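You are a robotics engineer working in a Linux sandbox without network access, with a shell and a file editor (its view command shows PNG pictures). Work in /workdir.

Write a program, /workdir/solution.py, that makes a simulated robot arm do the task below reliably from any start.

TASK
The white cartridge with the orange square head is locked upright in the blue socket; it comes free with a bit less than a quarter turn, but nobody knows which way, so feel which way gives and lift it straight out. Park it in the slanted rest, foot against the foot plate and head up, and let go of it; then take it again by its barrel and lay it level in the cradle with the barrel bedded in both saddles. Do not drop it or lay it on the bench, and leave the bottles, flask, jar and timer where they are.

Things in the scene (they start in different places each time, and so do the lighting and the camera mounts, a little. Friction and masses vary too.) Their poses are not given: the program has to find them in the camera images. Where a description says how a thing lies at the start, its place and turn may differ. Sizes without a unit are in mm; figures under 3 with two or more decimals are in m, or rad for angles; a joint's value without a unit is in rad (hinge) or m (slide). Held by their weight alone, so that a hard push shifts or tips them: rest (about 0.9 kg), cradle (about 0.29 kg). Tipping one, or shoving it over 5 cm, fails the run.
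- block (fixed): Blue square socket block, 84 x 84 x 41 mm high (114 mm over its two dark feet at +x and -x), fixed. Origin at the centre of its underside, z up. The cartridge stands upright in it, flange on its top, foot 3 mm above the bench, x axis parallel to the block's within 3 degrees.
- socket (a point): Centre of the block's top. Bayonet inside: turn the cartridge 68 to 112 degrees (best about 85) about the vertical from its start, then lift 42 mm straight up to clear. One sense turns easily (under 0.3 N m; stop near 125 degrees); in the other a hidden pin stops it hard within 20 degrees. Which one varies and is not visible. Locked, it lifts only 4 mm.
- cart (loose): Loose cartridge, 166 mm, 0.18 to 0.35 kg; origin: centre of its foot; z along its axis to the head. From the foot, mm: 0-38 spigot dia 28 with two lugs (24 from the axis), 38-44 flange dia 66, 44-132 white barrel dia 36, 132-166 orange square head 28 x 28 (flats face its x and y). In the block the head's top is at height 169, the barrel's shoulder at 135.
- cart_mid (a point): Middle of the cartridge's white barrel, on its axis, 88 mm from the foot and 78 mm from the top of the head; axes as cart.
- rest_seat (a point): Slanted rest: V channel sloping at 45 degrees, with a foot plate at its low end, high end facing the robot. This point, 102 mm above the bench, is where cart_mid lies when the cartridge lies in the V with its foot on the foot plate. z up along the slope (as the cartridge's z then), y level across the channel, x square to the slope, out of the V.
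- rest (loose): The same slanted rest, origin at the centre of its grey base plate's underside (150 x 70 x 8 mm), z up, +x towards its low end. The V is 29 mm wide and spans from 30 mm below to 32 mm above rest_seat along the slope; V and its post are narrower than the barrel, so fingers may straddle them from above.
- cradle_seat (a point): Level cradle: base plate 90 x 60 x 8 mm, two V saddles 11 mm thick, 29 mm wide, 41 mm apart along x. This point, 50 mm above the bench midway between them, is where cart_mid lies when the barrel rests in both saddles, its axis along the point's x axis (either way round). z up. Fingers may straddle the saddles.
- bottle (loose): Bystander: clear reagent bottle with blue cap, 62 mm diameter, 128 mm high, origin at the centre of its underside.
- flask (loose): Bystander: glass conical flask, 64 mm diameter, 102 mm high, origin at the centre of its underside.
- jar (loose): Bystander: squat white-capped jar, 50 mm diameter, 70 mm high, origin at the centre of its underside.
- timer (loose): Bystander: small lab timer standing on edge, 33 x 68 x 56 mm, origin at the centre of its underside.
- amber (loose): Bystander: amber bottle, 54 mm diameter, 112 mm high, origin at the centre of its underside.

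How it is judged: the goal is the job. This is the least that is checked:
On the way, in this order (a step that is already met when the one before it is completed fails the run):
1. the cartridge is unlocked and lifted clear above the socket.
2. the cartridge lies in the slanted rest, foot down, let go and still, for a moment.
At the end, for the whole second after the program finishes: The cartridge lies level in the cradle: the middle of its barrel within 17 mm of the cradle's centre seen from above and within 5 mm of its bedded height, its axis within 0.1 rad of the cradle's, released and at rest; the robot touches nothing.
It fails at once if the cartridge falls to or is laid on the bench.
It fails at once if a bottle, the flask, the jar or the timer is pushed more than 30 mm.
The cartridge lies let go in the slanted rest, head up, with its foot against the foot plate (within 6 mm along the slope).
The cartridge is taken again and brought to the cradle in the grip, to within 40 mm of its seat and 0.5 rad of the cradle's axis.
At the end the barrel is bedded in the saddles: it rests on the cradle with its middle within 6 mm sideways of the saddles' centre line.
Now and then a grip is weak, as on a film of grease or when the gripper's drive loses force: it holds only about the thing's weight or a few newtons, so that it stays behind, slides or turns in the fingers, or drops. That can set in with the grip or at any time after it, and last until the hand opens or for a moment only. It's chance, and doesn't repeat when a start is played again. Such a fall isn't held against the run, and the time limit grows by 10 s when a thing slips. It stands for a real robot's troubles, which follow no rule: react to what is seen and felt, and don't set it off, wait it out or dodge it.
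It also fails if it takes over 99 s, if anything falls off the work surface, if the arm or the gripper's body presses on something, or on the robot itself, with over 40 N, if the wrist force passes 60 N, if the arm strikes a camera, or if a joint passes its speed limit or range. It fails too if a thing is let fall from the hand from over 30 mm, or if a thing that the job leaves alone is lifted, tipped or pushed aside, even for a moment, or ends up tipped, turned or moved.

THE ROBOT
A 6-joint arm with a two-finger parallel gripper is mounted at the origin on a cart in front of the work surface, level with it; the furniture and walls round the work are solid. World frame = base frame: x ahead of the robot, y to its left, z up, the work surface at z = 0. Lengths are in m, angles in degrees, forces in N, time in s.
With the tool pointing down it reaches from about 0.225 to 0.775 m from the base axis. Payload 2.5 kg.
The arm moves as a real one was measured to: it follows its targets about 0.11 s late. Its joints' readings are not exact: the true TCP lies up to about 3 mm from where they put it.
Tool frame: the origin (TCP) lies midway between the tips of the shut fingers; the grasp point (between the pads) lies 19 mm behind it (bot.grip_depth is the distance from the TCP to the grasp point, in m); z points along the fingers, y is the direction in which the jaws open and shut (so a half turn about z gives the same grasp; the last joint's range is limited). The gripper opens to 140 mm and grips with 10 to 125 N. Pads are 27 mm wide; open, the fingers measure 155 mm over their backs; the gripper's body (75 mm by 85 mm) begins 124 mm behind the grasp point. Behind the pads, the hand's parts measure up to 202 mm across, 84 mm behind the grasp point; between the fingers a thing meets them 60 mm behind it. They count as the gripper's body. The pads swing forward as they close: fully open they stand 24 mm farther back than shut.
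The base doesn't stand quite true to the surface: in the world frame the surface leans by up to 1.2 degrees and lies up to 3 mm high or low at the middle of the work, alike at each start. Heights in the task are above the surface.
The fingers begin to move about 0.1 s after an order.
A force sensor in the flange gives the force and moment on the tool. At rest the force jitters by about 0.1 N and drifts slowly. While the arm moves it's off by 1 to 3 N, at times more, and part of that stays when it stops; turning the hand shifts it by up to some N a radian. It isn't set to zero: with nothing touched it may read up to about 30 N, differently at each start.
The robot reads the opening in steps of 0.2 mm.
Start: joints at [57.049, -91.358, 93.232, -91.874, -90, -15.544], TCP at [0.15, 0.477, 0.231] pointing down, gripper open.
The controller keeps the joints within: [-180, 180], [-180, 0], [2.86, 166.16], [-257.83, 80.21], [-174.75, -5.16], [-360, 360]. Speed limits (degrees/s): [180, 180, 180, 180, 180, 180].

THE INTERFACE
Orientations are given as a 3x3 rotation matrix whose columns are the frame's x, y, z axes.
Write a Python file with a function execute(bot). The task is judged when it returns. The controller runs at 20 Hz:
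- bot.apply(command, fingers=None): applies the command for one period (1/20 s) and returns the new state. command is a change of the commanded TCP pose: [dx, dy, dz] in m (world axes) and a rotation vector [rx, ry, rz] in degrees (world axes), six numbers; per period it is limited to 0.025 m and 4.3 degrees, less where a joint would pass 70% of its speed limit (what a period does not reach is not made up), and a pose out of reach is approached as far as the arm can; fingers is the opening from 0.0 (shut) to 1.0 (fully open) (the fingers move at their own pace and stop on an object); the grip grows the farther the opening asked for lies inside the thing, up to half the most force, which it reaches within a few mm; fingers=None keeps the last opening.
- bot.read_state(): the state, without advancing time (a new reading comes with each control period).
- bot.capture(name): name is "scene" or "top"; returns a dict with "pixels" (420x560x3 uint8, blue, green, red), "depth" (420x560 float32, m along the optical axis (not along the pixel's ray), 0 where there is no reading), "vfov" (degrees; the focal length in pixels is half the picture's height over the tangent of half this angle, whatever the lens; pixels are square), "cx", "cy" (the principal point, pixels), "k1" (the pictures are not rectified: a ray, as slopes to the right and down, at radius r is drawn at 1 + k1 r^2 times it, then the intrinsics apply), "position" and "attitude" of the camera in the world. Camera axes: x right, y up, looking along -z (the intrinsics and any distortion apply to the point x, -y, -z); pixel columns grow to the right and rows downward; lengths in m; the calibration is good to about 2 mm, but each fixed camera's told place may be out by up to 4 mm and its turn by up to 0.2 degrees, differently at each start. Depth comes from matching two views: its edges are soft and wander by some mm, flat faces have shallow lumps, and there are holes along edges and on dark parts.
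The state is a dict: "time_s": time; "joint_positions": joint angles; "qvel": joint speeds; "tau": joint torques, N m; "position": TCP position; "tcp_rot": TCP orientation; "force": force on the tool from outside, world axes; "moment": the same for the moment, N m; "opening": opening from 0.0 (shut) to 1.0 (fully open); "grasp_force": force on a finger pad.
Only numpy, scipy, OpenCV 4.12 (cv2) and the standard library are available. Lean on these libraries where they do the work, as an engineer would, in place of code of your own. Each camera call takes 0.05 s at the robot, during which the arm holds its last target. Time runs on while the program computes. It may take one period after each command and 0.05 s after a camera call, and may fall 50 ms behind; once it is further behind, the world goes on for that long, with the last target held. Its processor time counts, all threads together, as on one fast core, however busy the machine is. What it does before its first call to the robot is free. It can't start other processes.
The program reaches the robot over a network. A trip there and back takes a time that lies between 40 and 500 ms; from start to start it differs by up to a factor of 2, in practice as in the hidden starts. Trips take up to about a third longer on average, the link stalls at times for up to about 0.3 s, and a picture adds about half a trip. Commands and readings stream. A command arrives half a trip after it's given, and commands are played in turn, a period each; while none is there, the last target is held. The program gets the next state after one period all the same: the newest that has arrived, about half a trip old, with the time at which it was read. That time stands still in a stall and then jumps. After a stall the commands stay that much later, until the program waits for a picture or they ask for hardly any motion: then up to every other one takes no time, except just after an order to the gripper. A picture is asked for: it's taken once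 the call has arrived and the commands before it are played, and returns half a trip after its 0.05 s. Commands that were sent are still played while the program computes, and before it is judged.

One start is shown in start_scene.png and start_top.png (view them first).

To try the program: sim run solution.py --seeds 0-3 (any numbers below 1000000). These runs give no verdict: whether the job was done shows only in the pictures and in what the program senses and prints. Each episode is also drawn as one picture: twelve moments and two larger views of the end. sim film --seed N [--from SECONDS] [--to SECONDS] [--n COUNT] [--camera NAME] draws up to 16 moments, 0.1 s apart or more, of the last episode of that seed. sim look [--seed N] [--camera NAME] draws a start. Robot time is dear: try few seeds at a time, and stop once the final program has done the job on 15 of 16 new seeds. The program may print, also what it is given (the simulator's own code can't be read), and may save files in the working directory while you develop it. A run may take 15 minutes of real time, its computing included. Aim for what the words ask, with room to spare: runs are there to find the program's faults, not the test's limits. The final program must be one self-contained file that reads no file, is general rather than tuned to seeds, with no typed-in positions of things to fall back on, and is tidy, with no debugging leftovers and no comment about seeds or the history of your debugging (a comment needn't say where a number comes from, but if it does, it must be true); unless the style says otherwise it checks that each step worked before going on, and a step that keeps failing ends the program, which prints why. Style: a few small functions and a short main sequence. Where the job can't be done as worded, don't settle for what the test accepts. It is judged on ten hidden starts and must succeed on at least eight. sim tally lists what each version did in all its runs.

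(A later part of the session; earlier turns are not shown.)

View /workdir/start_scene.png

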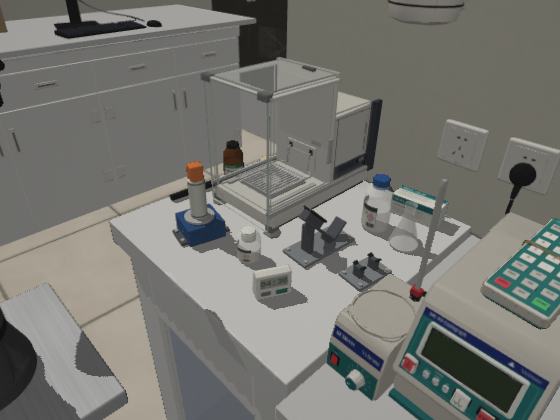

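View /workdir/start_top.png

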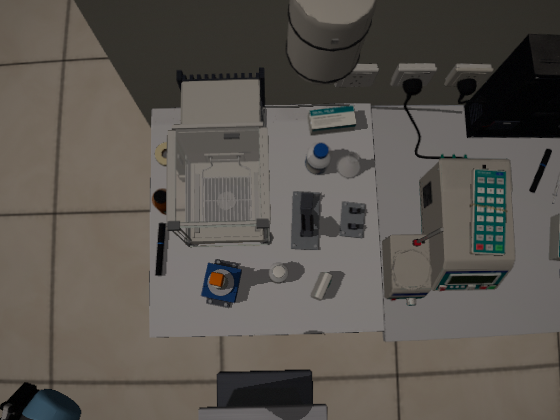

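```bash
cd /workdir; cat > base.py <<'E'
import cv2
import numpy as np
from scipy.ndimage import map_coordinates
from scipy.optimize import least_squares, minimize
from scipy.spatial import cKDTree
from scipy.spatial.transform import Rotation

PERIOD = 0.05
STROKE = 0.140
UP = np.array([0.0, 0.0, 1.0])

class Failure(Exception):
    pass

def shift(x=0.0, y=0.0, z=0.0):
    pose = np.eye(4)
    pose[:3, 3] = x, y, z
    return pose

def turn(axes, degrees):
    pose = np.eye(4)
    pose[:3, :3] = Rotation.from_euler(axes, degrees, degrees=True).as_matrix()
    return pose

def transform(pose, points):
    return points @ pose[:3, :3].T + pose[:3, 3]

class View:
    def __init__(self, shot):
        self.shot = shot
        self.image = shot["pixels"].astype(np.float32)
        self.focal = len(self.image) / 2 / np.tan(np.radians(shot["vfov"]) / 2)
        rows, cols = np.indices(shot["depth"].shape)
        x, y = (cols - shot["cx"]) / self.focal, (rows - shot["cy"]) / self.focal
        scale = 1.0
        for _ in range(6):
            scale = 1 + shot["k1"] * (x * x + y * y) / scale ** 2
        rays = np.dstack([x / scale, -y / scale, -np.ones_like(x)]) @ shot["attitude"].T
        depth = np.where(shot["depth"] > 0, shot["depth"], np.nan)
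        self.points = shot["position"] + rays * depth[..., None]

    def project(self, points):
        local = (points - self.shot["position"]) @ self.shot["attitude"]
        x, y = -local[..., 0] / local[..., 2], local[..., 1] / local[..., 2]
        scale = self.focal * (1 + self.shot["k1"] * (x * x + y * y))
        return y * scale + self.shot["cy"], x * scale + self.shot["cx"]

    def sample(self, channel, points):
        return map_coordinates(channel, self.project(points), order=1, mode="nearest")

def find_bench(views):
    fits = []
    for view in views:
        x, y, z = view.points[::2, ::2].reshape(-1, 3).T
        keep = (abs(z) < 0.015) & (x > 0.25) & (np.hypot(x, y) < 0.85) & (abs(y)<.28)
        x, y, z = x[keep], y[keep], z[keep]
        fits.append(least_squares(lambda w: w[0] * x + w[1] * y + w[2] - z, [0, 0, np.median(z)], loss="cauchy", f_scale=0.002).x)
    dx, dy, height = np.average(fits, axis=0, weights=[1,2])
    return shift(z=height) @ turn("xy", np.degrees([dy, -dx]))

def find_plate(view, bench, channel, size, height, dark, screws):
    cell, half = 0.002, 0.36
    a, b = np.meshgrid(*(np.arange(-s / 2 - 9, s / 2 + 10, 2) for s in size), indexing="ij")
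    template = np.where((abs(a) < size[0] / 2) & (abs(b) < size[1] / 2), dark(a,b), 1).astype(np.float32)
    ticks = np.arange(-half, half, cell)
    grid = np.dstack(np.broadcast_arrays(ticks[:, None] + 0.55, ticks, height))
    plan = view.sample(channel, transform(bench, grid))
    found = []
    for yaw in range(-90, 90, 3):
        warp = cv2.getRotationMatrix2D((len(ticks) / 2,) * 2, -yaw, 1)
        match = cv2.matchTemplate(cv2.warpAffine(plan, warp, plan.shape,borderMode=cv2.BORDER_REPLICATE), template, cv2.TM_CCOEFF_NORMED)
        _, score, _, corner = cv2.minMaxLoc(match)
        centre = corner + (np.array(template.shape[::-1]) - 1) / 2
        y, x = cv2.invertAffineTransform(warp) @ [*centre, 1] * cell - half
        found.append((score, x + 0.55, y, yaw))
    score, *guess = max(found)
    angles = np.arange(8) * np.pi / 4
    ring = np.c_[np.cos(angles), np.sin(angles), np.zeros(8)]
    heads = np.array([[[i * screws[0], j * screws[1], 10]] for i in (1, -1) for j in (1, -1)])
    probes = np.array([heads + 1.5 * ring, heads + 5.8 * ring]) / 1000
    light = np.log(view.image.mean(axis=2) + 5)
    def pose(p):
        return bench @ shift(p[0], p[1]) @ turn("z", p[2])
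    def cost(p):
        head, around = view.sample(light, transform(pose(p), probes))
        return np.tanh((around - head) / 0.2).mean()
    simplex = guess + np.vstack([np.zeros(3), np.diag([0.0015, 0.0015, 1.5])])
    fit = minimize(cost, guess, method="Nelder-Mead", options={"initial_simplex": simplex, "xatol": 0.01})
    print('plate',size,round(score,2),np.round(guess,4),fit.x.round(4),round(fit.fun,2))
    return pose(fit.x)

def find_all(top,bench):
    grey=top.image.mean(axis=2); blue,_,red=cv2.split(top.image)
    block=find_plate(top,bench,np.minimum((red-blue)/(red+blue+20),0.1)+grey/2000,(84,84),.041,lambda x,y:np.hypot(x,y)<33,(50,20))
    rest=find_plate(top,bench,grey,(150,70),.008,lambda x,y:np.where((x>-42)&(abs(y)<15),.25,.55),(66,27))
    cradle=find_plate(top,bench,grey,(90,60),.008,lambda x,y:np.where((abs(abs(x-3)-20)<8)&(abs(y)<14),.25,.55),(37,22))
    return block,rest,cradle

class Arm:
    def __init__(self, bot):
        self.bot = bot
        self.state = bot.read_state()
        self.target = self.pose
        self.zero = np.zeros(6)
        self.log=False
    @property
    def pose(self):
        pose = shift(*self.state["position"])
        pose[:3, :3] = self.state["tcp_rot"]
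        return pose
    @property
    def wrench(self):
        return np.r_[self.state["force"], self.state["moment"]] - self.zero
    @property
    def width(self):
        return self.state["opening"] * STROKE
    def step(self, pose, width=None):
        spin = Rotation.from_matrix(pose[:3, :3] @ self.target[:3, :3].T).as_rotvec(degrees=True)
        command = np.r_[pose[:3, 3] - self.target[:3, 3], spin]
        self.state = self.bot.apply(command, None if width is None else width / STROKE)
        self.target = pose
        if self.log:
            yaw=lambda T:np.degrees(np.arctan2(T[1,0],T[0,0]))
            print('%.2f'%self.state['time_s'],(pose[:3,3]*1e3).round(1),'%.1f'%yaw(pose),(self.state['position']*1e3).round(1),'%.1f'%yaw(self.pose),self.wrench[:3].round(1),self.wrench[3:].round(2),width and round(width*1e3,1),'%.1f %.1f'%(self.width*1e3,self.state['grasp_force']))
    def wait(self, seconds, width=None):
        readings = []
        for _ in range(round(seconds / PERIOD)):
            self.step(self.target, width)
            readings.append(self.wrench)
        return np.mean(readings[-3:], axis=0)
    def move(self, goal, speed=0.3, spin_speed=70, until=None):
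        start = self.target
        travel = goal[:3, 3] - start[:3, 3]
        spin = Rotation.from_matrix(goal[:3, :3] @ start[:3, :3].T).as_rotvec(degrees=True)
        seconds = max(np.linalg.norm(travel) / speed, np.linalg.norm(spin) / spin_speed)
        rate = np.convolve(np.ones(int(seconds / PERIOD) + 1), np.ones(6))
        for share in np.cumsum(rate) / rate.sum():
            pose = shift(*(start[:3, 3] + share * travel))
            pose[:3, :3] = Rotation.from_rotvec(share * spin, degrees=True).as_matrix() @ start[:3, :3]
            self.step(pose)
            if until and until():
                return True
        return False
E
cat base.py > e1.py; cat >> e1.py <<'E'
def execute(bot):
    np.set_printoptions(suppress=True)
    arm=Arm(bot)
    top,scene=View(bot.capture('top')),View(bot.capture('scene'))
    bench=find_bench([top,scene]); block,rest,cradle=find_all(top,bench)
    g=block@shift(z=.140)@turn('z',90)@turn('x',180)
    arm.wait(.1,.05); print(arm.state['time_s'])
    arm.move(shift(.33,.25,0)@shift(*-g[:3,3]*[1,1,0])@shift(z=.08)@g)
    arm.move(shift(z=.06)@g); arm.move(g,.08)
    arm.zero=arm.wait(.6)
    arm.log=True
    for w in np.arange(.044,.024,-.001): arm.wait(.05,w)
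    arm.wait(.8)
    arm.move(g@shift(y=.003),.005); arm.move(g@shift(y=-.003),.005); arm.move(g,.005);arm.wait(.3)
    arm.move(g@shift(x=.002),.005); arm.move(g@shift(x=-.002),.005); arm.move(g,.005);arm.wait(.3)
    for s in (1,-1):
        m0=arm.wrench[5]
        print(arm.move(g@turn('z',s*28),spin_speed=20,until=lambda:abs(arm.wrench[5]-m0)>.6));arm.wait(.5)
        arm.log=False;arm.move(g);arm.wait(.5);arm.log=True
E
sim run e1.py --seeds 0
```

```text
seed 0: ran (20.14 s, 0.3 s of it while the program computed)
  peaks (forces smoothed over 0.04 s; joint_speed as a share of its limit): {'wrist_N': 19.92, 'joint_speed': 0.34}
  printed:
    plate (84, 84) 0.92 [  0.4611   0.1317 -27.    ] [  0.4608   0.1326 -27.6721] -0.99
    plate (150, 70) 0.91 [  0.6637  -0.163  -15.    ] [  0.6657  -0.162  -16.1635] -0.7
    plate (90, 60) 0.91 [ 0.6038 -0.2485 -9.    ] [ 0.6045 -0.2491 -7.6773] -0.68
    0.7917
    4.59 [461.7 131.3 141.6] 62.3 [461.7 131.3 141.6] 62.3 [ 0.3  0.1 -0.1] [-0.  0.  0.] 44.0 50.0 0.0
    4.62 [461.7 131.3 141.6] 62.3 [461.6 131.3 141.6] 62.3 [-0.2 -0.2 -0.1] [-0.01  0.    0.  ] 43.0 50.0 0.0
    4.68 [461.7 131.3 141.6] 62.3 [461.7 131.3 141.6] 62.3 [-0.3 -0.1  0.4] [-0.01  0.01  0.  ] 42.0 50.0 0.0
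    4.74 [461.7 131.3 141.6] 62.3 [461.6 131.3 141.6] 62.3 [-0.2  0.   0. ] [-0.    0.01  0.01] 41.0 50.0 0.0
    4.79 [461.7 131.3 141.6] 62.3 [461.7 131.3 141.6] 62.3 [-0.  -0.2 -0.1] [ 0.   -0.01  0.01] 40.0 49.1 0.0
    4.83 [461.7 131.3 141.6] 62.3 [461.6 131.3 141.6] 62.3 [-0.1 -0.1  0. ] [-0.01  0.    0.01] 39.0 44.3 0.0
    4.89 [461.7 131.3 141.6] 62.3 [461.7 131.3 141.6] 62.3 [ 0.1  0.1 -0.3] [-0. -0.  0.] 38.0 42.7 0.0
    4.93 [461.7 131.3 141.6] 62.3 [461.7 131.3 141.6] 62.3 [ 0.1  0.2 -0.1] [-0.    0.    0.01] 37.0 42.0 0.0
    4.98 [461.7 131.3 141.6] 62.3 [461.7 131.3 141.6] 62.3 [ 0.1  0.2 -0.3] [-0.01  0.01  0.  ] 36.0 41.0 0.0
    5.03 [461.7 131.3 141.6] 62.3 [461.6 131.3 141.6] 62.3 [-0.  -0.  -0.1] [-0.    0.01  0.01] 35.0 40.0 0.0
    5.09 [461.7 131.3 141.6] 62.3 [461.6 131.3 141.6] 62.3 [ 0.1  0.1 -0.1] [-0.  0.  0.] 34.0 38.5 0.0
    5.13 [461.7 131.3 141.6] 62.3 [461.6 131.3 141.6] 62.3 [-0.2 -0.1  0. ] [ 0.   -0.    0.01] 33.0 38.0 0.0
    5.17 [461.7 131.3 141.6] 62.3 [461.7 131.3 141.6] 62.3 [-0.2 -0.5 -0. ] [-0.01  0.    0.  ] 32.0 37.0 0.0
    5.23 [461.7 131.3 141.6] 62.3 [461.7 131.3 141.6] 62.3 [ 0.  -0.1  0.2] [-0. -0.  0.] 31.0 36.0 0.0
    5.29 [461.7 131.3 141.6] 62.3 [461.6 131.3 141.6] 62.3 [-0.1 -0.   0.2] [-0.  0.  0.] 30.0 34.5 0.0
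    5.33 [461.7 131.3 141.6] 62.3 [461.7 131.3 141.6] 62.3 [-0.1 -0.1  0.2] [-0.   -0.01  0.01] 29.0 34.0 0.0
    5.38 [461.7 131.3 141.6] 62.3 [461.6 131.3 141.6] 62.3 [ 0.   0.2 -0. ] [-0.01  0.   -0.  ] 28.0 33.0 0.0
    5.42 [461.7 131.3 141.6] 62.3 [461.7 131.3 141.6] 62.3 [-0.3  0.2  0. ] [0.05 0.12 0.01] 27.0 32.0 0.2
    5.48 [461.7 131.3 141.6] 62.3 [461.6 131.3 141.6] 62.3 [-0.3  0.2  0.2] [0.08 0.12 0.01] 26.0 31.0 0.2
    5.53 [461.7 131.3 141.6] 62.3 [461.6 131.3 141.6] 62.3 [-0.2 -0.4  0.1] [0.04 0.09 0.01] 25.0 30.0 0.2
    5.58 [461.7 131.3 141.6] 62.3 [461.6 131.3 141.6] 62.3 [-0.4 -0.   0.2] [0.08 0.13 0.01] None 29.1 0.2
    5.64 [461.7 131.3 141.6] 62.3 [461.6 131.3 141.6] 62.3 [-2.   0.4  6.5] [0.16 0.64 0.01] None 27.7 7.6
    5.67 [461.7 131.3 141.6] 62.3 [461.7 131.3 141.7] 62.3 [-0.1 -0.2  0.9] [0.08 0.13 0.01] None 27.6 13.5
    5.74 [461.7 131.3 141.6] 62.3 [461.7 131.3 141.8] 62.3 [-0.6  0.   7. ] [0.09 0.52 0.02] None 26.7 35.0
    5.78 [461.7 131.3 141.6] 62.3 [461.8 131.3 141.8] 62.3 [-0.4 -0.1  2.9] [ 0.06  0.21 -0.  ] None 26.6 40.6
    5.83 [461.7 131.3 141.6] 62.3 [461.8 131.3 141.8] 62.3 [-0.4 -0.   2.6] [ 0.06  0.18 -0.  ] None 26.6 40.7
    5.88 [461.7 131.3 141.6] 62.3 [461.8 131.3 141.8] 62.3 [-0.3 -0.1  2.7] [0.05 0.18 0.  ] None 26.6 40.7
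    5.94 [461.7 131.3 141.6] 62.3 [461.8 131.3 141.8] 62.3 [-0.4 -0.   2.4] [0.05 0.18 0.  ] None 26.6 40.7
    5.98 [461.7 131.3 141.6] 62.3 [461.8 131.3 141.8] 62.3 [-0.6 -0.1  2.7] [0.06 0.18 0.01] None 26.6 40.7
    6.04 [461.7 131.3 141.6] 62.3 [461.8 131.3 141.8] 62.3 [-0.3 -0.2  2.7] [0.05 0.17 0.  ] None 26.6 40.7
    6.08 [461.7 131.3 141.6] 62.3 [461.8 131.3 141.8] 62.3 [-0.3  0.   2.5] [ 0.05  0.17 -0.  ] None 26.6 40.7
    6.12 [461.7 131.3 141.6] 62.3 [461.8 131.3 141.8] 62.3 [-0.3 -0.1  2.7] [0.05 0.18 0.01] None 26.6 40.7
    6.19 [461.7 131.3 141.6] 62.3 [461.8 131.3 141.8] 62.3 [-0.4 -0.1  2.3] [0.05 0.17 0.  ] None 26.6 40.7
    6.24 [461.7 131.3 141.6] 62.3 [461.8 131.3 141.8] 62.3 [-0.5  0.4  2.5] [0.05 0.17 0.  ] None 26.6 40.7
    6.28 [461.7 131.3 141.6] 62.3 [461.8 131.3 141.8] 62.3 [-0.7  0.   2.4] [0.05 0.18 0.01] None 26.6 40.7
    6.34 [461.7 131.3 141.6] 62.3 [461.8 131.3 141.8] 62.3 [-0.2 -0.1  2.5] [0.06 0.18 0.  ] None 26.6 40.7
    6.38 [461.7 131.3 141.6] 62.3 [461.8 131.3 141.8] 62.3 [-0.4  0.   2.5] [0.06 0.17 0.  ] None 26.6 40.7
    6.44 [461.8 131.2 141.6] 62.3 [461.8 131.3 141.8] 62.3 [-0.5  0.1  2.6] [0.05 0.18 0.01] None 26.6 40.7
    6.49 [461.9 131.2 141.6] 62.3 [461.8 131.3 141.8] 62.3 [-0.2 -0.   2.5] [0.05 0.17 0.01] None 26.6 40.7
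    6.54 [462.  131.1 141.6] 62.3 [461.8 131.3 141.8] 62.3 [-0.4  0.1  2.8] [0.06 0.19 0.01] None 26.6 40.7
    6.59 [462.2 131.  141.6] 62.3 [461.8 131.3 141.8] 62.3 [-0.7  0.3  2.8] [0.08 0.28 0.  ] None 26.6 40.7
    6.63 [462.4 130.9 141.6] 62.3 [461.8 131.3 141.8] 62.3 [-1.3  0.4  3.4] [0.12 0.42 0.  ] None 26.6 40.7
    6.67 [462.7 130.8 141.6] 62.3 [461.8 131.3 141.8] 62.3 [-1.1  0.4  3.3] [0.13 0.37 0.  ] None 26.6 40.7
    6.72 [462.9 130.7 141.6] 62.3 [461.9 131.3 141.8] 62.3 [-1.1  0.5  3.7] [0.21 0.54 0.01] None 26.6 40.8
    6.79 [463.1 130.5 141.6] 62.3 [462.1 131.2 141.8] 62.3 [-2.4  0.9  4.7] [0.33 0.89 0.  ] None 26.6 40.9
    6.83 [463.3 130.4 141.6] 62.3 [462.2 131.2 141.8] 62.3 [-3.5  1.3  5.5] [0.43 1.14 0.01] None 26.6 41.0
    6.89 [463.5 130.3 141.6] 62.3 [462.3 131.1 141.9] 62.3 [-4.   1.4  7.3] [0.59 1.54 0.01] None 26.6 41.1
    6.93 [463.8 130.2 141.6] 62.3 [462.5 131.  141.9] 62.3 [-4.7  1.9  8. ] [0.7  1.84 0.01] None 26.6 41.2
    6.98 [463.9 130.1 141.6] 62.3 [462.6 131.  141.9] 62.3 [-5.9  2.2  9.1] [0.83 2.21 0.01] None 26.6 41.3
    7.03 [464.1 130.  141.6] 62.3 [462.8 130.9 141.9] 62.3 [-6.5  1.9 10. ] [0.97 2.58 0.01] None 26.6 41.4
    7.08 [464.2 130.  141.6] 62.3 [462.9 130.9 141.9] 62.3 [-7.4  2.7 11.2] [1.1  2.9  0.01] None 26.6 41.5
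    7.12 [464.3 129.9 141.6] 62.3 [463.1 130.8 141.9] 62.3 [-8.6  2.8 12.6] [1.23 3.3  0.01] None 26.6 41.6
    7.18 [464.3 129.9 141.6] 62.3 [463.2 130.8 142. ] 62.3 [-9.6  3.6 14. ] [1.39 3.73 0.01] None 26.6 41.7
    7.24 [464.3 129.9 141.6] 62.3 [463.3 130.7 142. ] 62.3 [-9.8  3.9 14.7] [1.51 4.09 0.  ] None 26.6 41.8
    7.29 [464.2 130.  141.6] 62.3 [463.4 130.7 142. ] 62.3 [-10.8   4.2  15.3] [1.58 4.32 0.01] None 26.6 41.8
    7.33 [464.1 130.  141.6] 62.3 [463.5 130.7 142. ] 62.3 [-11.    4.   15.7] [1.63 4.48 0.01] None 26.6 41.9
    7.39 [463.9 130.1 141.6] 62.3 [463.5 130.6 142. ] 62.4 [-11.2   3.9  16.3] [1.66 4.58 0.02] None 26.6 41.9
    7.42 [463.8 130.2 141.6] 62.3 [463.5 130.6 142. ] 62.4 [-11.2   4.   15.8] [1.66 4.59 0.  ] None 26.6 41.9
    7.47 [463.5 130.3 141.6] 62.3 [463.5 130.6 142. ] 62.4 [-10.7   3.9  15.6] [1.63 4.5  0.01] None 26.6 41.8
    7.54 [463.3 130.4 141.6] 62.3 [463.4 130.7 142. ] 62.4 [-10.    4.4  15.2] [1.57 4.24 0.01] None 26.6 41.8
    7.58 [463.1 130.5 141.6] 62.3 [463.4 130.7 142. ] 62.4 [-9.3  3.7 14.4] [1.53 4.01 0.01] None 26.6 41.8
    7.64 [462.9 130.7 141.6] 62.3 [463.3 130.7 142. ] 62.3 [-8.1  3.6 13. ] [1.4  3.55 0.01] None 26.6 41.7
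    7.68 [462.7 130.8 141.6] 62.3 [463.2 130.8 142. ] 62.3 [-7.4  3.1 11.9] [1.28 3.16 0.01] None 26.6 41.6
    7.73 [462.4 130.9 141.6] 62.3 [463.1 130.8 142. ] 62.3 [-6.3  3.1 10.7] [1.16 2.82 0.  ] None 26.6 41.6
    7.78 [462.2 131.  141.6] 62.3 [463.  130.9 142. ] 62.3 [-5.3  2.9  8.9] [1.03 2.44 0.  ] None 26.6 41.5
    7.84 [462.  131.1 141.6] 62.3 [462.8 131.  141.9] 62.3 [-4.4  2.3  8.2] [ 0.87  2.03 -0.  ] None 26.6 41.4
    7.89 [461.8 131.2 141.6] 62.3 [462.6 131.  141.9] 62.3 [-3.4  1.9  7.1] [ 0.75  1.67 -0.  ] None 26.6 41.3
    7.92 [461.5 131.4 141.6] 62.3 [462.5 131.1 141.9] 62.3 [-3.   1.9  6.3] [ 0.66  1.43 -0.  ] None 26.6 41.2
    7.99 [461.3 131.5 141.6] 62.3 [462.3 131.1 141.9] 62.3 [-2.2  1.   4.8] [0.49 0.99 0.01] None 26.6 41.0
    8.04 [461.1 131.6 141.6] 62.3 [462.1 131.2 141.8] 62.3 [-1.5  1.4  3.9] [0.38 0.65 0.01] None 26.6 41.0
    8.07 [460.9 131.7 141.6] 62.3 [462.1 131.2 141.8] 62.3 [-1.   1.1  3.5] [0.32 0.49 0.01] None 26.6 40.9
    8.12 [460.7 131.8 141.6] 62.3 [461.9 131.3 141.8] 62.3 [0.2 0.9 2.4] [0.2  0.04 0.  ] None 26.6 40.9
    8.18 [460.4 131.9 141.6] 62.3 [461.7 131.4 141.8] 62.3 [ 1.2 -0.1  2. ] [-0.04 -0.23  0.  ] None 26.6 40.9
    8.23 [460.2 132.  141.6] 62.3 [461.6 131.4 141.8] 62.3 [ 1.1 -0.3  2.4] [-0.09 -0.23  0.01] None 26.6 40.8
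    8.28 [460.  132.2 141.6] 62.3 [461.3 131.5 141.8] 62.3 [ 0.7 -0.4  2.2] [-0.11 -0.22  0.  ] None 26.6 40.8
    8.33 [459.8 132.3 141.6] 62.3 [461.1 131.6 141.8] 62.3 [ 0.8 -1.1  2.5] [-0.12 -0.22  0.01] None 26.6 40.9
    8.38 [459.6 132.4 141.6] 62.3 [460.9 131.8 141.8] 62.3 [ 0.4 -0.4  2.5] [-0.12 -0.22  0.01] None 26.6 40.9
    8.43 [459.4 132.5 141.6] 62.3 [460.7 131.9 141.8] 62.3 [ 0.4 -0.9  2.5] [-0.13 -0.21  0.01] None 26.6 40.9
    8.49 [459.2 132.6 141.7] 62.3 [460.4 132.  141.8] 62.3 [ 1.  -0.7  2.3] [-0.14 -0.23  0.  ] None 26.6 40.9
    8.54 [459.1 132.6 141.7] 62.3 [460.2 132.1 141.9] 62.3 [ 1.  -0.4  2.5] [-0.13 -0.23  0.01] None 26.6 40.9
    8.59 [459.  132.7 141.7] 62.3 [460.  132.2 141.9] 62.3 [ 0.7 -0.5  2.2] [-0.13 -0.21  0.  ] None 26.6 40.9
    8.62 [459.  132.7 141.7] 62.3 [459.9 132.3 141.9] 62.3 [ 0.8 -1.   2.1] [-0.13 -0.21  0.01] None 26.6 40.9
    8.67 [459.  132.7 141.7] 62.3 [459.7 132.4 141.9] 62.3 [ 0.5 -0.9  2.1] [-0.13 -0.21  0.01] None 26.6 40.9
    8.73 [459.1 132.6 141.7] 62.3 [459.5 132.5 141.9] 62.3 [ 1.  -0.6  2.4] [-0.14 -0.23  0.01] None 26.6 40.9
    8.79 [459.2 132.6 141.7] 62.3 [459.4 132.6 141.9] 62.3 [ 0.8 -0.6  2.1] [-0.13 -0.21  0.  ] None 26.6 40.9
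    8.84 [459.4 132.5 141.6] 62.3 [459.3 132.6 141.9] 62.3 [ 0.7 -0.6  2.3] [-0.12 -0.21  0.01] None 26.6 40.9
    8.87 [459.6 132.4 141.6] 62.3 [459.3 132.6 141.9] 62.3 [ 0.6 -0.5  2.1] [-0.13 -0.21 -0.  ] None 26.6 40.9
    8.94 [459.8 132.3 141.6] 62.3 [459.3 132.6 141.9] 62.3 [ 0.7 -0.6  2.4] [-0.08 -0.11  0.01] None 26.6 40.9
    8.98 [460.  132.2 141.6] 62.3 [459.3 132.5 141.8] 62.3 [-0.  -0.7  2.9] [-0.08 -0.01  0.  ] None 26.6 40.9
    9.03 [460.2 132.  141.6] 62.3 [459.4 132.5 141.9] 62.3 [-1.  -0.5  3.8] [-0.03  0.36  0.01] None 26.6 41.0
    9.08 [460.4 131.9 141.6] 62.3 [459.5 132.5 141.9] 62.3 [-1.7 -0.2  3.6] [0.07 0.42 0.01] None 26.6 41.0
    9.14 [460.7 131.8 141.6] 62.3 [459.7 132.4 141.9] 62.3 [-1.3  0.3  3.8] [0.13 0.39 0.01] None 26.6 41.0
    9.19 [460.9 131.7 141.6] 62.3 [459.9 132.3 141.8] 62.3 [-1.3 -0.2  3.8] [0.14 0.38 0.01] None 26.6 41.0
    9.24 [461.1 131.6 141.6] 62.3 [460.1 132.2 141.8] 62.3 [-1.4  0.2  3.7] [0.16 0.39 0.01] None 26.6 41.0
    9.29 [461.3 131.5 141.6] 62.3 [460.3 132.1 141.8] 62.3 [-0.9  0.1  3.6] [0.16 0.37 0.01] None 26.6 41.0
    9.32 [461.4 131.4 141.6] 62.3 [460.4 132.  141.8] 62.3 [-1.2  0.4  3.9] [0.16 0.37 0.01] None 26.6 41.0
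    9.39 [461.5 131.4 141.6] 62.3 [460.7 131.9 141.8] 62.3 [-1.3  0.6  3.6] [0.17 0.36 0.  ] None 26.6 41.0
    9.44 [461.6 131.3 141.6] 62.3 [461.  131.8 141.8] 62.3 [-1.6  0.4  4. ] [0.16 0.37 0.01] None 26.6 41.0
    9.45 [461.7 131.3 141.6] 62.3 [461.  131.7 141.8] 62.3 [-1.3  0.3  3.3] [0.16 0.36 0.01] None 26.6 41.0
    9.54 [461.7 131.3 141.6] 62.3 [461.3 131.6 141.8] 62.3 [-1.   0.1  3.1] [0.16 0.35 0.01] None 26.6 41.0
    9.58 [461.7 131.3 141.6] 62.3 [461.5 131.5 141.8] 62.3 [-1.3  0.   3.4] [0.16 0.37 0.01] None 26.6 41.0
    9.64 [461.7 131.3 141.6] 62.3 [461.6 131.4 141.8] 62.3 [-0.9 -0.2  3.4] [0.16 0.37 0.02] None 26.6 41.0
    9.68 [461.7 131.3 141.6] 62.3 [461.6 131.4 141.8] 62.3 [-1.5 -0.4  3.5] [0.15 0.37 0.01] None 26.6 41.0
    9.74 [461.7 131.3 141.6] 62.3 [461.7 131.4 141.8] 62.3 [-1.8 -0.1  3.5] [0.14 0.37 0.01] None 26.6 41.0
    9.79 [461.7 131.3 141.6] 62.3 [461.7 131.4 141.8] 62.3 [-1.4 -0.   3.3] [0.14 0.36 0.02] None 26.6 41.0
    9.83 [461.7 131.3 141.6] 62.3 [461.7 131.4 141.8] 62.3 [-1.4 -0.5  3.6] [0.14 0.37 0.01] None 26.6 41.0
    9.88 [461.7 131.4 141.6] 62.3 [461.7 131.4 141.8] 62.3 [-1.2 -0.4  3.2] [0.15 0.37 0.01] None 26.6 41.0
    9.93 [461.8 131.5 141.6] 62.3 [461.7 131.4 141.8] 62.3 [-1.6 -0.2  3.3] [0.15 0.38 0.01] None 26.6 41.0
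    9.97 [461.8 131.6 141.6] 62.3 [461.7 131.4 141.8] 62.3 [-1.4 -0.3  3.5] [0.14 0.38 0.01] None 26.6 41.0
    10.04 [461.9 131.8 141.6] 62.3 [461.7 131.4 141.8] 62.3 [-1.8 -0.4  3.8] [0.11 0.43 0.01] None 26.6 41.0
    10.09 [462.  132.  141.6] 62.3 [461.7 131.4 141.8] 62.3 [-1.5 -0.6  3.7] [0.04 0.42 0.02] None 26.6 41.0
    10.13 [462.1 132.2 141.6] 62.3 [461.8 131.5 141.8] 62.3 [-1.1 -1.   3.5] [-0.04  0.43  0.02] None 26.6 41.0
    10.18 [462.2 132.4 141.6] 62.3 [461.8 131.5 141.8] 62.3 [-1.  -1.2  3.5] [-0.14  0.38  0.01] None 26.6 41.0
    10.24 [462.3 132.6 141.6] 62.3 [461.9 131.6 141.8] 62.3 [-0.9 -1.5  3.5] [-0.23  0.3   0.01] None 26.6 41.0
    10.28 [462.4 132.7 141.6] 62.3 [462.  131.7 141.8] 62.3 [-0.8 -2.   3.4] [-0.28  0.31  0.02] None 26.6 41.0
    10.33 [462.5 132.9 141.6] 62.3 [462.1 131.9 141.8] 62.3 [-0.8 -1.6  3.2] [-0.27  0.32  0.02] None 26.6 41.0
    10.38 [462.5 133.  141.6] 62.3 [462.2 132.1 141.8] 62.3 [-1.2 -1.6  3.4] [-0.28  0.32  0.02] None 26.6 41.0
    10.43 [462.6 133.  141.6] 62.3 [462.3 132.3 141.8] 62.3 [-0.8 -1.7  3.2] [-0.27  0.32  0.02] None 26.6 41.0
    10.47 [462.6 133.1 141.6] 62.3 [462.4 132.4 141.8] 62.3 [-0.6 -1.   3.5] [-0.26  0.31  0.01] None 26.6 41.0
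    10.54 [462.6 133.  141.6] 62.3 [462.5 132.6 141.8] 62.3 [-0.9 -1.2  3.3] [-0.26  0.31  0.01] None 26.6 41.0
    10.58 [462.5 133.  141.6] 62.3 [462.6 132.7 141.8] 62.3 [-1.  -1.3  3.2] [-0.26  0.31  0.02] None 26.6 41.0
    10.62 [462.5 132.9 141.6] 62.3 [462.6 132.8 141.8] 62.3 [-1.1 -1.2  3.5] [-0.26  0.31  0.02] None 26.6 41.0
    10.68 [462.4 132.7 141.6] 62.3 [462.6 132.9 141.8] 62.3 [-0.7 -1.1  3.4] [-0.26  0.3   0.02] None 26.6 41.0
    10.74 [462.3 132.5 141.6] 62.3 [462.7 132.9 141.8] 62.3 [-0.9 -1.4  3.5] [-0.26  0.31  0.02] None 26.6 41.0
    10.78 [462.2 132.3 141.6] 62.3 [462.7 132.9 141.8] 62.3 [-0.8 -1.4  3.4] [-0.22  0.25  0.02] None 26.6 40.9
    10.84 [462.1 132.1 141.6] 62.3 [462.6 132.8 141.8] 62.3 [ 0.  -0.7  2.8] [-0.11  0.06  0.02] None 26.6 40.9
    10.89 [462.  131.9 141.6] 62.3 [462.6 132.8 141.8] 62.3 [ 0.3 -0.3  2.9] [ 0.09 -0.1   0.  ] None 26.6 40.9
    10.93 [461.9 131.7 141.6] 62.3 [462.6 132.7 141.8] 62.3 [0.5 0.2 2.3] [ 0.23 -0.13  0.  ] None 26.6 40.9
    10.99 [461.8 131.5 141.6] 62.3 [462.5 132.6 141.8] 62.3 [0.2 0.7 2.2] [ 0.25 -0.12  0.  ] None 26.6 40.9
    11.03 [461.7 131.3 141.6] 62.3 [462.4 132.4 141.8] 62.3 [0.3 0.3 2.4] [ 0.25 -0.11 -0.  ] None 26.6 40.9
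    11.09 [461.5 131.1 141.6] 62.3 [462.3 132.2 141.8] 62.3 [0.2 0.5 2.3] [ 0.25 -0.1  -0.  ] None 26.6 40.9
    11.14 [461.4 130.9 141.6] 62.3 [462.2 132.  141.8] 62.3 [-0.4  0.1  2.4] [ 0.23 -0.09  0.  ] None 26.6 40.9
    11.19 [461.3 130.7 141.6] 62.3 [462.  131.8 141.8] 62.3 [-0.1  0.5  2.1] [ 0.24 -0.1   0.  ] None 26.6 40.9
    11.24 [461.2 130.5 141.6] 62.3 [461.9 131.6 141.8] 62.3 [0.  0.4 1.7] [ 0.24 -0.09  0.01] None 26.6 40.9
    11.29 [461.1 130.3 141.6] 62.3 [461.8 131.4 141.8] 62.3 [-0.5  0.2  1.7] [ 0.24 -0.09  0.01] None 26.6 40.9
    11.34 [461.  130.  141.6] 62.3 [461.7 131.2 141.8] 62.3 [-0.3  0.7  1.7] [ 0.25 -0.07  0.01] None 26.6 40.9
    11.38 [460.9 129.9 141.6] 62.3 [461.6 131.  141.8] 62.3 [-0.6  0.4  2. ] [ 0.25 -0.09 -0.  ] None 26.6 40.9
    11.44 [460.8 129.7 141.6] 62.3 [461.5 130.8 141.8] 62.3 [-0.2  0.4  1.7] [ 0.25 -0.09  0.01] None 26.6 40.9
    11.48 [460.8 129.6 141.6] 62.3 [461.4 130.6 141.8] 62.3 [-0.2  0.6  1.6] [ 0.24 -0.09  0.01] None 26.6 40.9
    11.53 [460.7 129.6 141.6] 62.3 [461.3 130.4 141.8] 62.3 [-0.3  0.5  2.5] [ 0.25 -0.09 -0.01] None 26.6 40.9
    11.59 [460.7 129.5 141.6] 62.3 [461.2 130.1 141.8] 62.3 [0.  0.9 2.5] [ 0.26 -0.09  0.  ] None 26.6 40.9
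    11.64 [460.7 129.6 141.6] 62.3 [461.1 130.  141.8] 62.3 [-0.4  0.6  2.5] [ 0.25 -0.09 -0.  ] None 26.6 40.9
    11.69 [460.8 129.6 141.6] 62.3 [461.1 129.9 141.8] 62.3 [-0.2  1.1  2.6] [ 0.4  -0.14 -0.  ] None 26.6 40.9
    11.73 [460.8 129.7 141.6] 62.3 [461.  129.8 141.8] 62.3 [0.5 1.2 2.4] [ 0.44 -0.16  0.  ] None 26.6 40.9
    11.78 [460.9 129.8 141.6] 62.3 [461.  129.8 141.9] 62.3 [0.8 1.2 2.4] [ 0.49 -0.19  0.01] None 26.6 40.9
    11.84 [461.  130.  141.6] 62.3 [461.  129.7 141.9] 62.3 [0.2 1.1 2.3] [ 0.49 -0.19  0.  ] None 26.6 40.9
    11.89 [461.1 130.2 141.6] 62.3 [461.  129.8 141.9] 62.3 [0.9 1.  2.1] [ 0.46 -0.17 -0.  ] None 26.6 40.9
    11.93 [461.2 130.4 141.6] 62.3 [461.  129.9 141.9] 62.3 [0.5 1.2 2.4] [ 0.44 -0.13  0.01] None 26.6 40.9
    11.98 [461.3 130.6 141.6] 62.3 [461.  129.9 141.8] 62.3 [0.4 0.9 2.4] [ 0.36 -0.07 -0.  ] None 26.6 40.9
    12.03 [461.4 130.8 141.6] 62.3 [461.1 130.  141.8] 62.3 [0.2 0.2 2.1] [0.21 0.01 0.02] None 26.6 40.9
    12.07 [461.5 131.  141.6] 62.3 [461.1 130.1 141.8] 62.3 [-0.4  0.   2.7] [-0.01  0.17  0.02] None 26.6 40.9
    12.12 [461.6 131.1 141.6] 62.3 [461.2 130.1 141.8] 62.3 [-0.7 -1.1  3.3] [-0.24  0.34  0.02] None 26.6 41.0
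    12.19 [461.6 131.2 141.6] 62.3 [461.3 130.3 141.8] 62.3 [-0.8 -1.   2.8] [-0.28  0.32  0.01] None 26.6 41.0
    12.23 [461.6 131.3 141.6] 62.3 [461.4 130.5 141.8] 62.3 [-0.8 -0.8  3.1] [-0.27  0.33  0.01] None 26.6 41.0
    12.29 [461.7 131.3 141.6] 62.3 [461.5 130.7 141.8] 62.3 [-1.3 -0.8  3.1] [-0.26  0.33  0.01] None 26.6 41.0
    12.33 [461.7 131.3 141.6] 62.3 [461.6 130.8 141.8] 62.3 [-1.  -0.5  3.5] [-0.25  0.33  0.02] None 26.6 41.0
    12.38 [461.7 131.3 141.6] 62.3 [461.6 131.  141.8] 62.3 [-1.3 -0.5  3. ] [-0.24  0.33  0.01] None 26.6 41.0
    12.42 [461.7 131.3 141.6] 62.3 [461.7 131.  141.8] 62.3 [-1.6 -0.8  2.9] [-0.25  0.34  0.01] None 26.6 41.0
    12.48 [461.7 131.3 141.6] 62.3 [461.7 131.1 141.8] 62.3 [-1.  -0.8  3.4] [-0.26  0.33  0.01] None 26.6 41.0
    12.53 [461.7 131.3 141.6] 62.3 [461.7 131.2 141.8] 62.3 [-1.  -0.5  3.3] [-0.25  0.33  0.01] None 26.6 41.0
    12.58 [461.7 131.3 141.6] 62.3 [461.8 131.2 141.8] 62.3 [-0.9 -0.7  3.2] [-0.26  0.32  0.02] None 26.6 41.0
    12.63 [461.7 131.3 141.6] 62.2 [461.8 131.2 141.8] 62.3 [-1.1 -0.6  3.6] [-0.26  0.33  0.01] None 26.6 41.0
    12.68 [461.7 131.3 141.6] 61.8 [461.8 131.2 141.8] 62.3 [-1.  -0.7  3.1] [-0.26  0.33  0.01] None 26.6 41.0
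    12.74 [461.7 131.3 141.6] 61.4 [461.7 131.2 141.8] 62.3 [-0.9 -0.9  3.4] [-0.26  0.33  0.02] None 26.6 41.0
    12.78 [461.7 131.3 141.6] 60.7 [461.8 131.2 141.8] 62.3 [-1.3 -0.8  3.2] [-0.26  0.33  0.02] None 26.6 41.0
    12.84 [461.7 131.3 141.6] 59.9 [461.8 131.2 141.8] 62.2 [-0.8 -0.6  3.2] [-0.18  0.26  0.03] None 26.6 41.0
    12.89 [461.7 131.3 141.6] 58.9 [461.8 131.2 141.8] 62.0 [-0.7 -0.6  3. ] [-0.08  0.19  0.04] None 26.6 41.0
    12.92 [461.7 131.3 141.6] 58.0 [461.8 131.3 141.8] 61.9 [-0.6 -0.8  2.6] [-0.05  0.13  0.05] None 26.6 41.0
    12.97 [461.7 131.3 141.6] 57.0 [461.8 131.3 141.8] 61.4 [ 0.3 -0.7  2.8] [-0.02  0.05  0.03] None 26.6 40.9
    13.03 [461.7 131.3 141.6] 56.0 [461.8 131.3 141.8] 60.6 [ 0.3 -0.5  2.8] [-0.02  0.02  0.03] None 26.6 40.9
    13.07 [461.7 131.3 141.6] 55.1 [461.8 131.3 141.8] 60.0 [ 0.9 -0.2  2.6] [ 0.   -0.    0.03] None 26.6 40.9
    13.13 [461.7 131.3 141.6] 54.1 [461.8 131.3 141.8] 59.0 [ 0.1 -0.4  3. ] [-0.02  0.01  0.04] None 26.6 40.9
    13.18 [461.7 131.3 141.6] 53.2 [461.8 131.3 141.8] 58.2 [ 0.3 -0.3  2.7] [-0.01 -0.    0.03] None 26.6 40.9
    13.24 [461.7 131.3 141.6] 52.2 [461.8 131.3 141.8] 56.9 [ 1.  -0.7  1.8] [ 0.04 -0.23  0.05] None 26.6 40.9
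    13.28 [461.7 131.3 141.6] 51.2 [461.9 131.3 141.9] 56.1 [ 1.4 -1.1  1.7] [ 0.14 -0.4   0.05] None 26.6 40.9
    13.34 [461.7 131.3 141.6] 50.3 [462.  131.4 141.9] 55.0 [1.6 0.2 2.3] [ 0.31 -0.57  0.07] None 26.6 40.9
    13.38 [461.7 131.3 141.6] 49.3 [462.  131.4 141.9] 54.2 [2.6 0.5 1.8] [ 0.45 -0.69  0.06] None 26.6 40.9
    13.44 [461.7 131.3 141.6] 48.3 [462.1 131.5 141.9] 53.1 [2.1 1.6 2.2] [ 0.65 -0.83  0.08] None 26.6 40.9
    13.48 [461.7 131.3 141.6] 47.4 [462.1 131.5 142. ] 52.3 [2.6 1.6 2.4] [ 0.78 -0.92  0.09] None 26.6 40.9
    13.53 [461.7 131.3 141.6] 46.4 [462.1 131.6 142. ] 51.5 [3.4 1.8 2.9] [ 0.94 -1.    0.09] None 26.6 40.9
    13.59 [461.7 131.3 141.6] 45.4 [462.2 131.7 142. ] 50.2 [4.6 1.5 2.7] [ 1.18 -1.12  0.1 ] None 26.6 40.9
    13.64 [461.7 131.3 141.6] 44.5 [462.2 131.8 142.1] 49.2 [4.8 1.  1.5] [ 1.32 -1.29  0.27] None 26.6 40.9
    13.68 [461.7 131.3 141.6] 43.5 [462.3 131.8 142.1] 48.6 [5.5 2.2 1.9] [ 1.45 -1.44  0.46] None 26.6 40.9
    13.72 [461.7 131.3 141.6] 42.5 [462.3 131.9 142.1] 47.7 [6.2 2.7 1. ] [ 1.62 -1.69  0.74] None 26.6 40.9
    True
    13.78 [461.7 131.3 141.6] 42.5 [462.4 132.  142.1] 46.6 [7.6 3.6 1.1] [ 1.78 -1.93  1.09] None 26.6 41.3
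    13.84 [461.7 131.3 141.6] 42.5 [462.4 132.1 142.1] 45.5 [8.  3.5 0.5] [ 1.96 -2.13  1.42] None 26.6 42.5
    13.89 [461.7 131.3 141.6] 42.5 [462.4 132.1 142.1] 44.5 [9.  4.8 0.2] [ 2.06 -2.39  1.72] None 26.6 44.2
    13.92 [461.7 131.3 141.6] 42.5 [462.5 132.2 142.1] 44.0 [ 8.8  3.9 -0.2] [ 2.07 -2.52  1.86] None 26.6 45.2
    13.98 [461.7 131.3 141.6] 42.5 [462.5 132.1 142.1] 43.2 [8.4 4.  1.4] [ 1.85 -2.27  1.75] None 26.6 47.3
    14.03 [461.7 131.3 141.6] 42.5 [462.5 132.1 142.1] 42.9 [9.3 4.3 0.3] [ 1.85 -2.47  1.87] None 26.6 48.2
    14.09 [461.7 131.3 141.6] 42.5 [462.5 132.1 142.1] 42.7 [ 9.4  3.9 -0. ] [ 1.84 -2.49  1.92] None 26.6 48.5
    14.14 [461.7 131.3 141.6] 42.5 [462.5 132.1 142.1] 42.7 [ 9.6  4.  -0.2] [ 1.84 -2.5   1.92] None 26.6 48.6
    14.19 [461.7 131.3 141.6] 42.5 [462.5 132.1 142.1] 42.7 [9.5 3.7 0.3] [ 1.85 -2.49  1.92] None 26.6 48.7
    14.24 [461.7 131.3 141.6] 42.5 [462.5 132.1 142.1] 42.7 [9.6 4.  0.4] [ 1.84 -2.49  1.92] None 26.6 48.7
    15.32 [461.7 131.3 141.6] 62.5 [461.8 131.3 141.8] 62.3 [-0.9 -0.3  3.4] [-0.04  0.2  -0.01] None 26.6 41.0
    15.38 [461.7 131.3 141.6] 62.8 [461.8 131.3 141.8] 62.3 [-1.2 -0.4  3.2] [-0.03  0.21 -0.01] None 26.6 41.0
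    15.44 [461.7 131.3 141.6] 63.3 [461.8 131.3 141.8] 62.3 [-1.2 -0.3  3.5] [-0.03  0.21 -0.01] None 26.6 41.0
    15.47 [461.7 131.3 141.6] 63.9 [461.8 131.3 141.8] 62.3 [-1.  -0.4  3.2] [-0.04  0.2  -0.02] None 26.6 41.0
    15.54 [461.7 131.3 141.6] 64.7 [461.8 131.3 141.8] 62.4 [-1.  -0.5  3.4] [-0.05  0.2  -0.01] None 26.6 41.0
    15.59 [461.7 131.3 141.6] 65.7 [461.8 131.3 141.8] 62.6 [-0.9 -0.6  3.4] [-0.04  0.19 -0.01] None 26.6 41.0
    15.64 [461.7 131.3 141.6] 66.7 [461.8 131.3 141.8] 63.0 [ 0.1 -0.3  2.9] [-0.02  0.17 -0.03] None 26.6 41.0
    15.68 [461.7 131.3 141.6] 67.6 [461.8 131.3 141.8] 63.4 [0.3 0.2 3.1] [-0.    0.19 -0.02] None 26.6 41.0
    15.74 [461.7 131.3 141.6] 68.6 [461.8 131.3 141.8] 64.1 [-0.1  0.2  3.4] [ 0.    0.21 -0.02] None 26.6 41.0
    15.79 [461.7 131.3 141.6] 69.6 [461.8 131.3 141.8] 64.9 [-0.6  0.7  2.6] [ 0.01  0.24 -0.02] None 26.6 41.0
    15.83 [461.7 131.3 141.6] 70.5 [461.8 131.3 141.8] 65.7 [-1.6  0.3  3.3] [ 0.01  0.28 -0.01] None 26.6 41.0
    15.89 [461.7 131.3 141.6] 71.5 [461.8 131.3 141.8] 66.8 [-1.5  0.6  3.1] [ 0.04  0.28 -0.02] None 26.6 41.0
    15.93 [461.7 131.3 141.6] 72.5 [461.8 131.3 141.8] 67.6 [-1.3  1.3  3. ] [ 0.07  0.27 -0.03] None 26.6 41.0
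    15.99 [461.7 131.3 141.6] 73.4 [461.8 131.3 141.8] 68.7 [-2.2  0.7  3.4] [ 0.07  0.28 -0.02] None 26.6 41.0
    16.03 [461.7 131.3 141.6] 74.4 [461.8 131.3 141.8] 69.5 [-1.3  0.4  3.5] [ 0.08  0.26 -0.01] None 26.6 41.0
    16.09 [461.7 131.3 141.6] 75.4 [461.8 131.3 141.8] 70.6 [-1.9  1.1  3.4] [ 0.12  0.27 -0.02] None 26.6 41.0
    16.13 [461.7 131.3 141.6] 76.3 [461.8 131.3 141.8] 71.4 [-2.5  0.7  3.2] [ 0.13  0.3  -0.01] None 26.6 41.0
    16.18 [461.7 131.3 141.6] 77.3 [461.8 131.3 141.8] 72.4 [-2.1  0.3  3.2] [ 0.13  0.28 -0.02] None 26.6 41.0
    16.23 [461.7 131.3 141.6] 78.3 [461.8 131.3 141.8] 73.2 [-2.2  0.8  3.5] [ 0.16  0.32 -0.01] None 26.6 41.0
    16.28 [461.7 131.3 141.6] 79.2 [461.8 131.3 141.8] 74.3 [-3.2  1.   3.2] [ 0.19  0.34 -0.  ] None 26.6 41.0
    16.34 [461.7 131.3 141.6] 80.2 [461.8 131.4 141.8] 75.4 [-3.2  0.4  3.8] [ 0.19  0.36 -0.01] None 26.6 41.0
    16.38 [461.7 131.3 141.6] 81.2 [461.8 131.4 141.8] 76.2 [-3.7  0.8  3.5] [ 0.21  0.4  -0.01] None 26.6 41.0
    16.40 [461.7 131.3 141.6] 82.1 [461.8 131.4 141.8] 76.5 [-4.   0.5  3.3] [ 0.2   0.43 -0.01] None 26.6 41.0
    16.49 [461.7 131.3 141.6] 83.1 [461.7 131.4 141.8] 78.3 [-3.5  0.9  3.6] [ 0.17  0.59 -0.01] None 26.6 41.1
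    16.52 [461.7 131.3 141.6] 84.0 [461.7 131.4 141.8] 78.8 [-4.   1.1  4.2] [ 0.14  0.65 -0.01] None 26.6 41.1
    16.58 [461.7 131.3 141.6] 85.0 [461.7 131.3 141.8] 80.1 [-4.7  0.9  4.3] [ 0.17  0.76 -0.02] None 26.6 41.1
    16.63 [461.7 131.3 141.6] 86.0 [461.7 131.4 141.8] 81.0 [-5.4  1.2  4.3] [ 0.19  0.85 -0.02] None 26.6 41.1
    16.68 [461.7 131.3 141.6] 86.9 [461.7 131.4 141.8] 81.7 [-5.5  1.1  4.7] [ 0.19  0.9  -0.01] None 26.6 41.1
    16.73 [461.7 131.3 141.6] 87.9 [461.6 131.4 141.8] 82.8 [-5.8  1.5  5. ] [ 0.21  0.97 -0.01] None 26.6 41.1
    16.78 [461.7 131.3 141.6] 88.7 [461.6 131.4 141.8] 83.8 [-6.1  0.8  4.4] [ 0.21  1.01 -0.01] None 26.6 41.1
    16.84 [461.7 131.3 141.6] 89.4 [461.6 131.4 141.8] 84.9 [-5.7  1.1  5.1] [ 0.22  1.08 -0.01] None 26.6 41.1
    16.88 [461.7 131.3 141.6] 89.8 [461.6 131.4 141.8] 85.6 [-5.9  0.8  5.5] [ 0.22  1.1  -0.02] None 26.6 41.2
    16.93 [461.7 131.3 141.6] 90.2 [461.6 131.4 141.8] 86.7 [-6.2  0.2  5. ] [ 0.21  1.14 -0.  ] None 26.6 41.2
    16.98 [461.7 131.3 141.6] 90.3 [461.6 131.4 141.8] 87.6 [-6.5  0.7  5.6] [ 0.21  1.17 -0.01] None 26.6 41.2
    False
    17.04 [461.7 131.3 141.6] 90.3 [461.6 131.4 141.8] 88.5 [-7.5  0.7  6.4] [ 0.24  1.2  -0.01] None 26.6 41.2
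    17.08 [461.7 131.3 141.6] 90.3 [461.6 131.4 141.8] 89.1 [-7.2  1.1  6.5] [ 0.25  1.23 -0.01] None 26.6 41.2
    17.12 [461.7 131.3 141.6] 90.3 [461.6 131.4 141.8] 89.4 [-7.2  1.2  6. ] [ 0.24  1.21 -0.01] None 26.6 41.2
    17.18 [461.7 131.3 141.6] 90.3 [461.6 131.4 141.8] 89.9 [-7.6  1.1  5.6] [ 0.24  1.23 -0.01] None 26.6 41.2
    17.24 [461.7 131.3 141.6] 90.3 [461.6 131.4 141.8] 90.2 [-7.5  1.   5.5] [ 0.24  1.23 -0.01] None 26.6 41.2
    17.28 [461.7 131.3 141.6] 90.3 [461.6 131.4 141.8] 90.3 [-7.5  1.1  5.4] [ 0.23  1.23 -0.01] None 26.6 41.2
    17.32 [461.7 131.3 141.6] 90.3 [461.6 131.4 141.8] 90.3 [-7.4  0.6  5.2] [ 0.24  1.24 -0.02] None 26.6 41.2
    17.38 [461.7 131.3 141.6] 90.3 [461.6 131.4 141.8] 90.3 [-7.3  0.6  5.4] [ 0.24  1.23 -0.  ] None 26.6 41.2
    17.43 [461.7 131.3 141.6] 90.3 [461.6 131.4 141.8] 90.3 [-7.5  0.5  5.1] [ 0.23  1.24 -0.01] None 26.6 41.2
    17.48 [461.7 131.3 141.6] 90.3 [461.6 131.4 141.8] 90.3 [-7.7  1.   5.2] [ 0.23  1.23 -0.01] None 26.6 41.2
seed 0 drawn, picture: /workdir/pics/film_13_0.png
1 run
```

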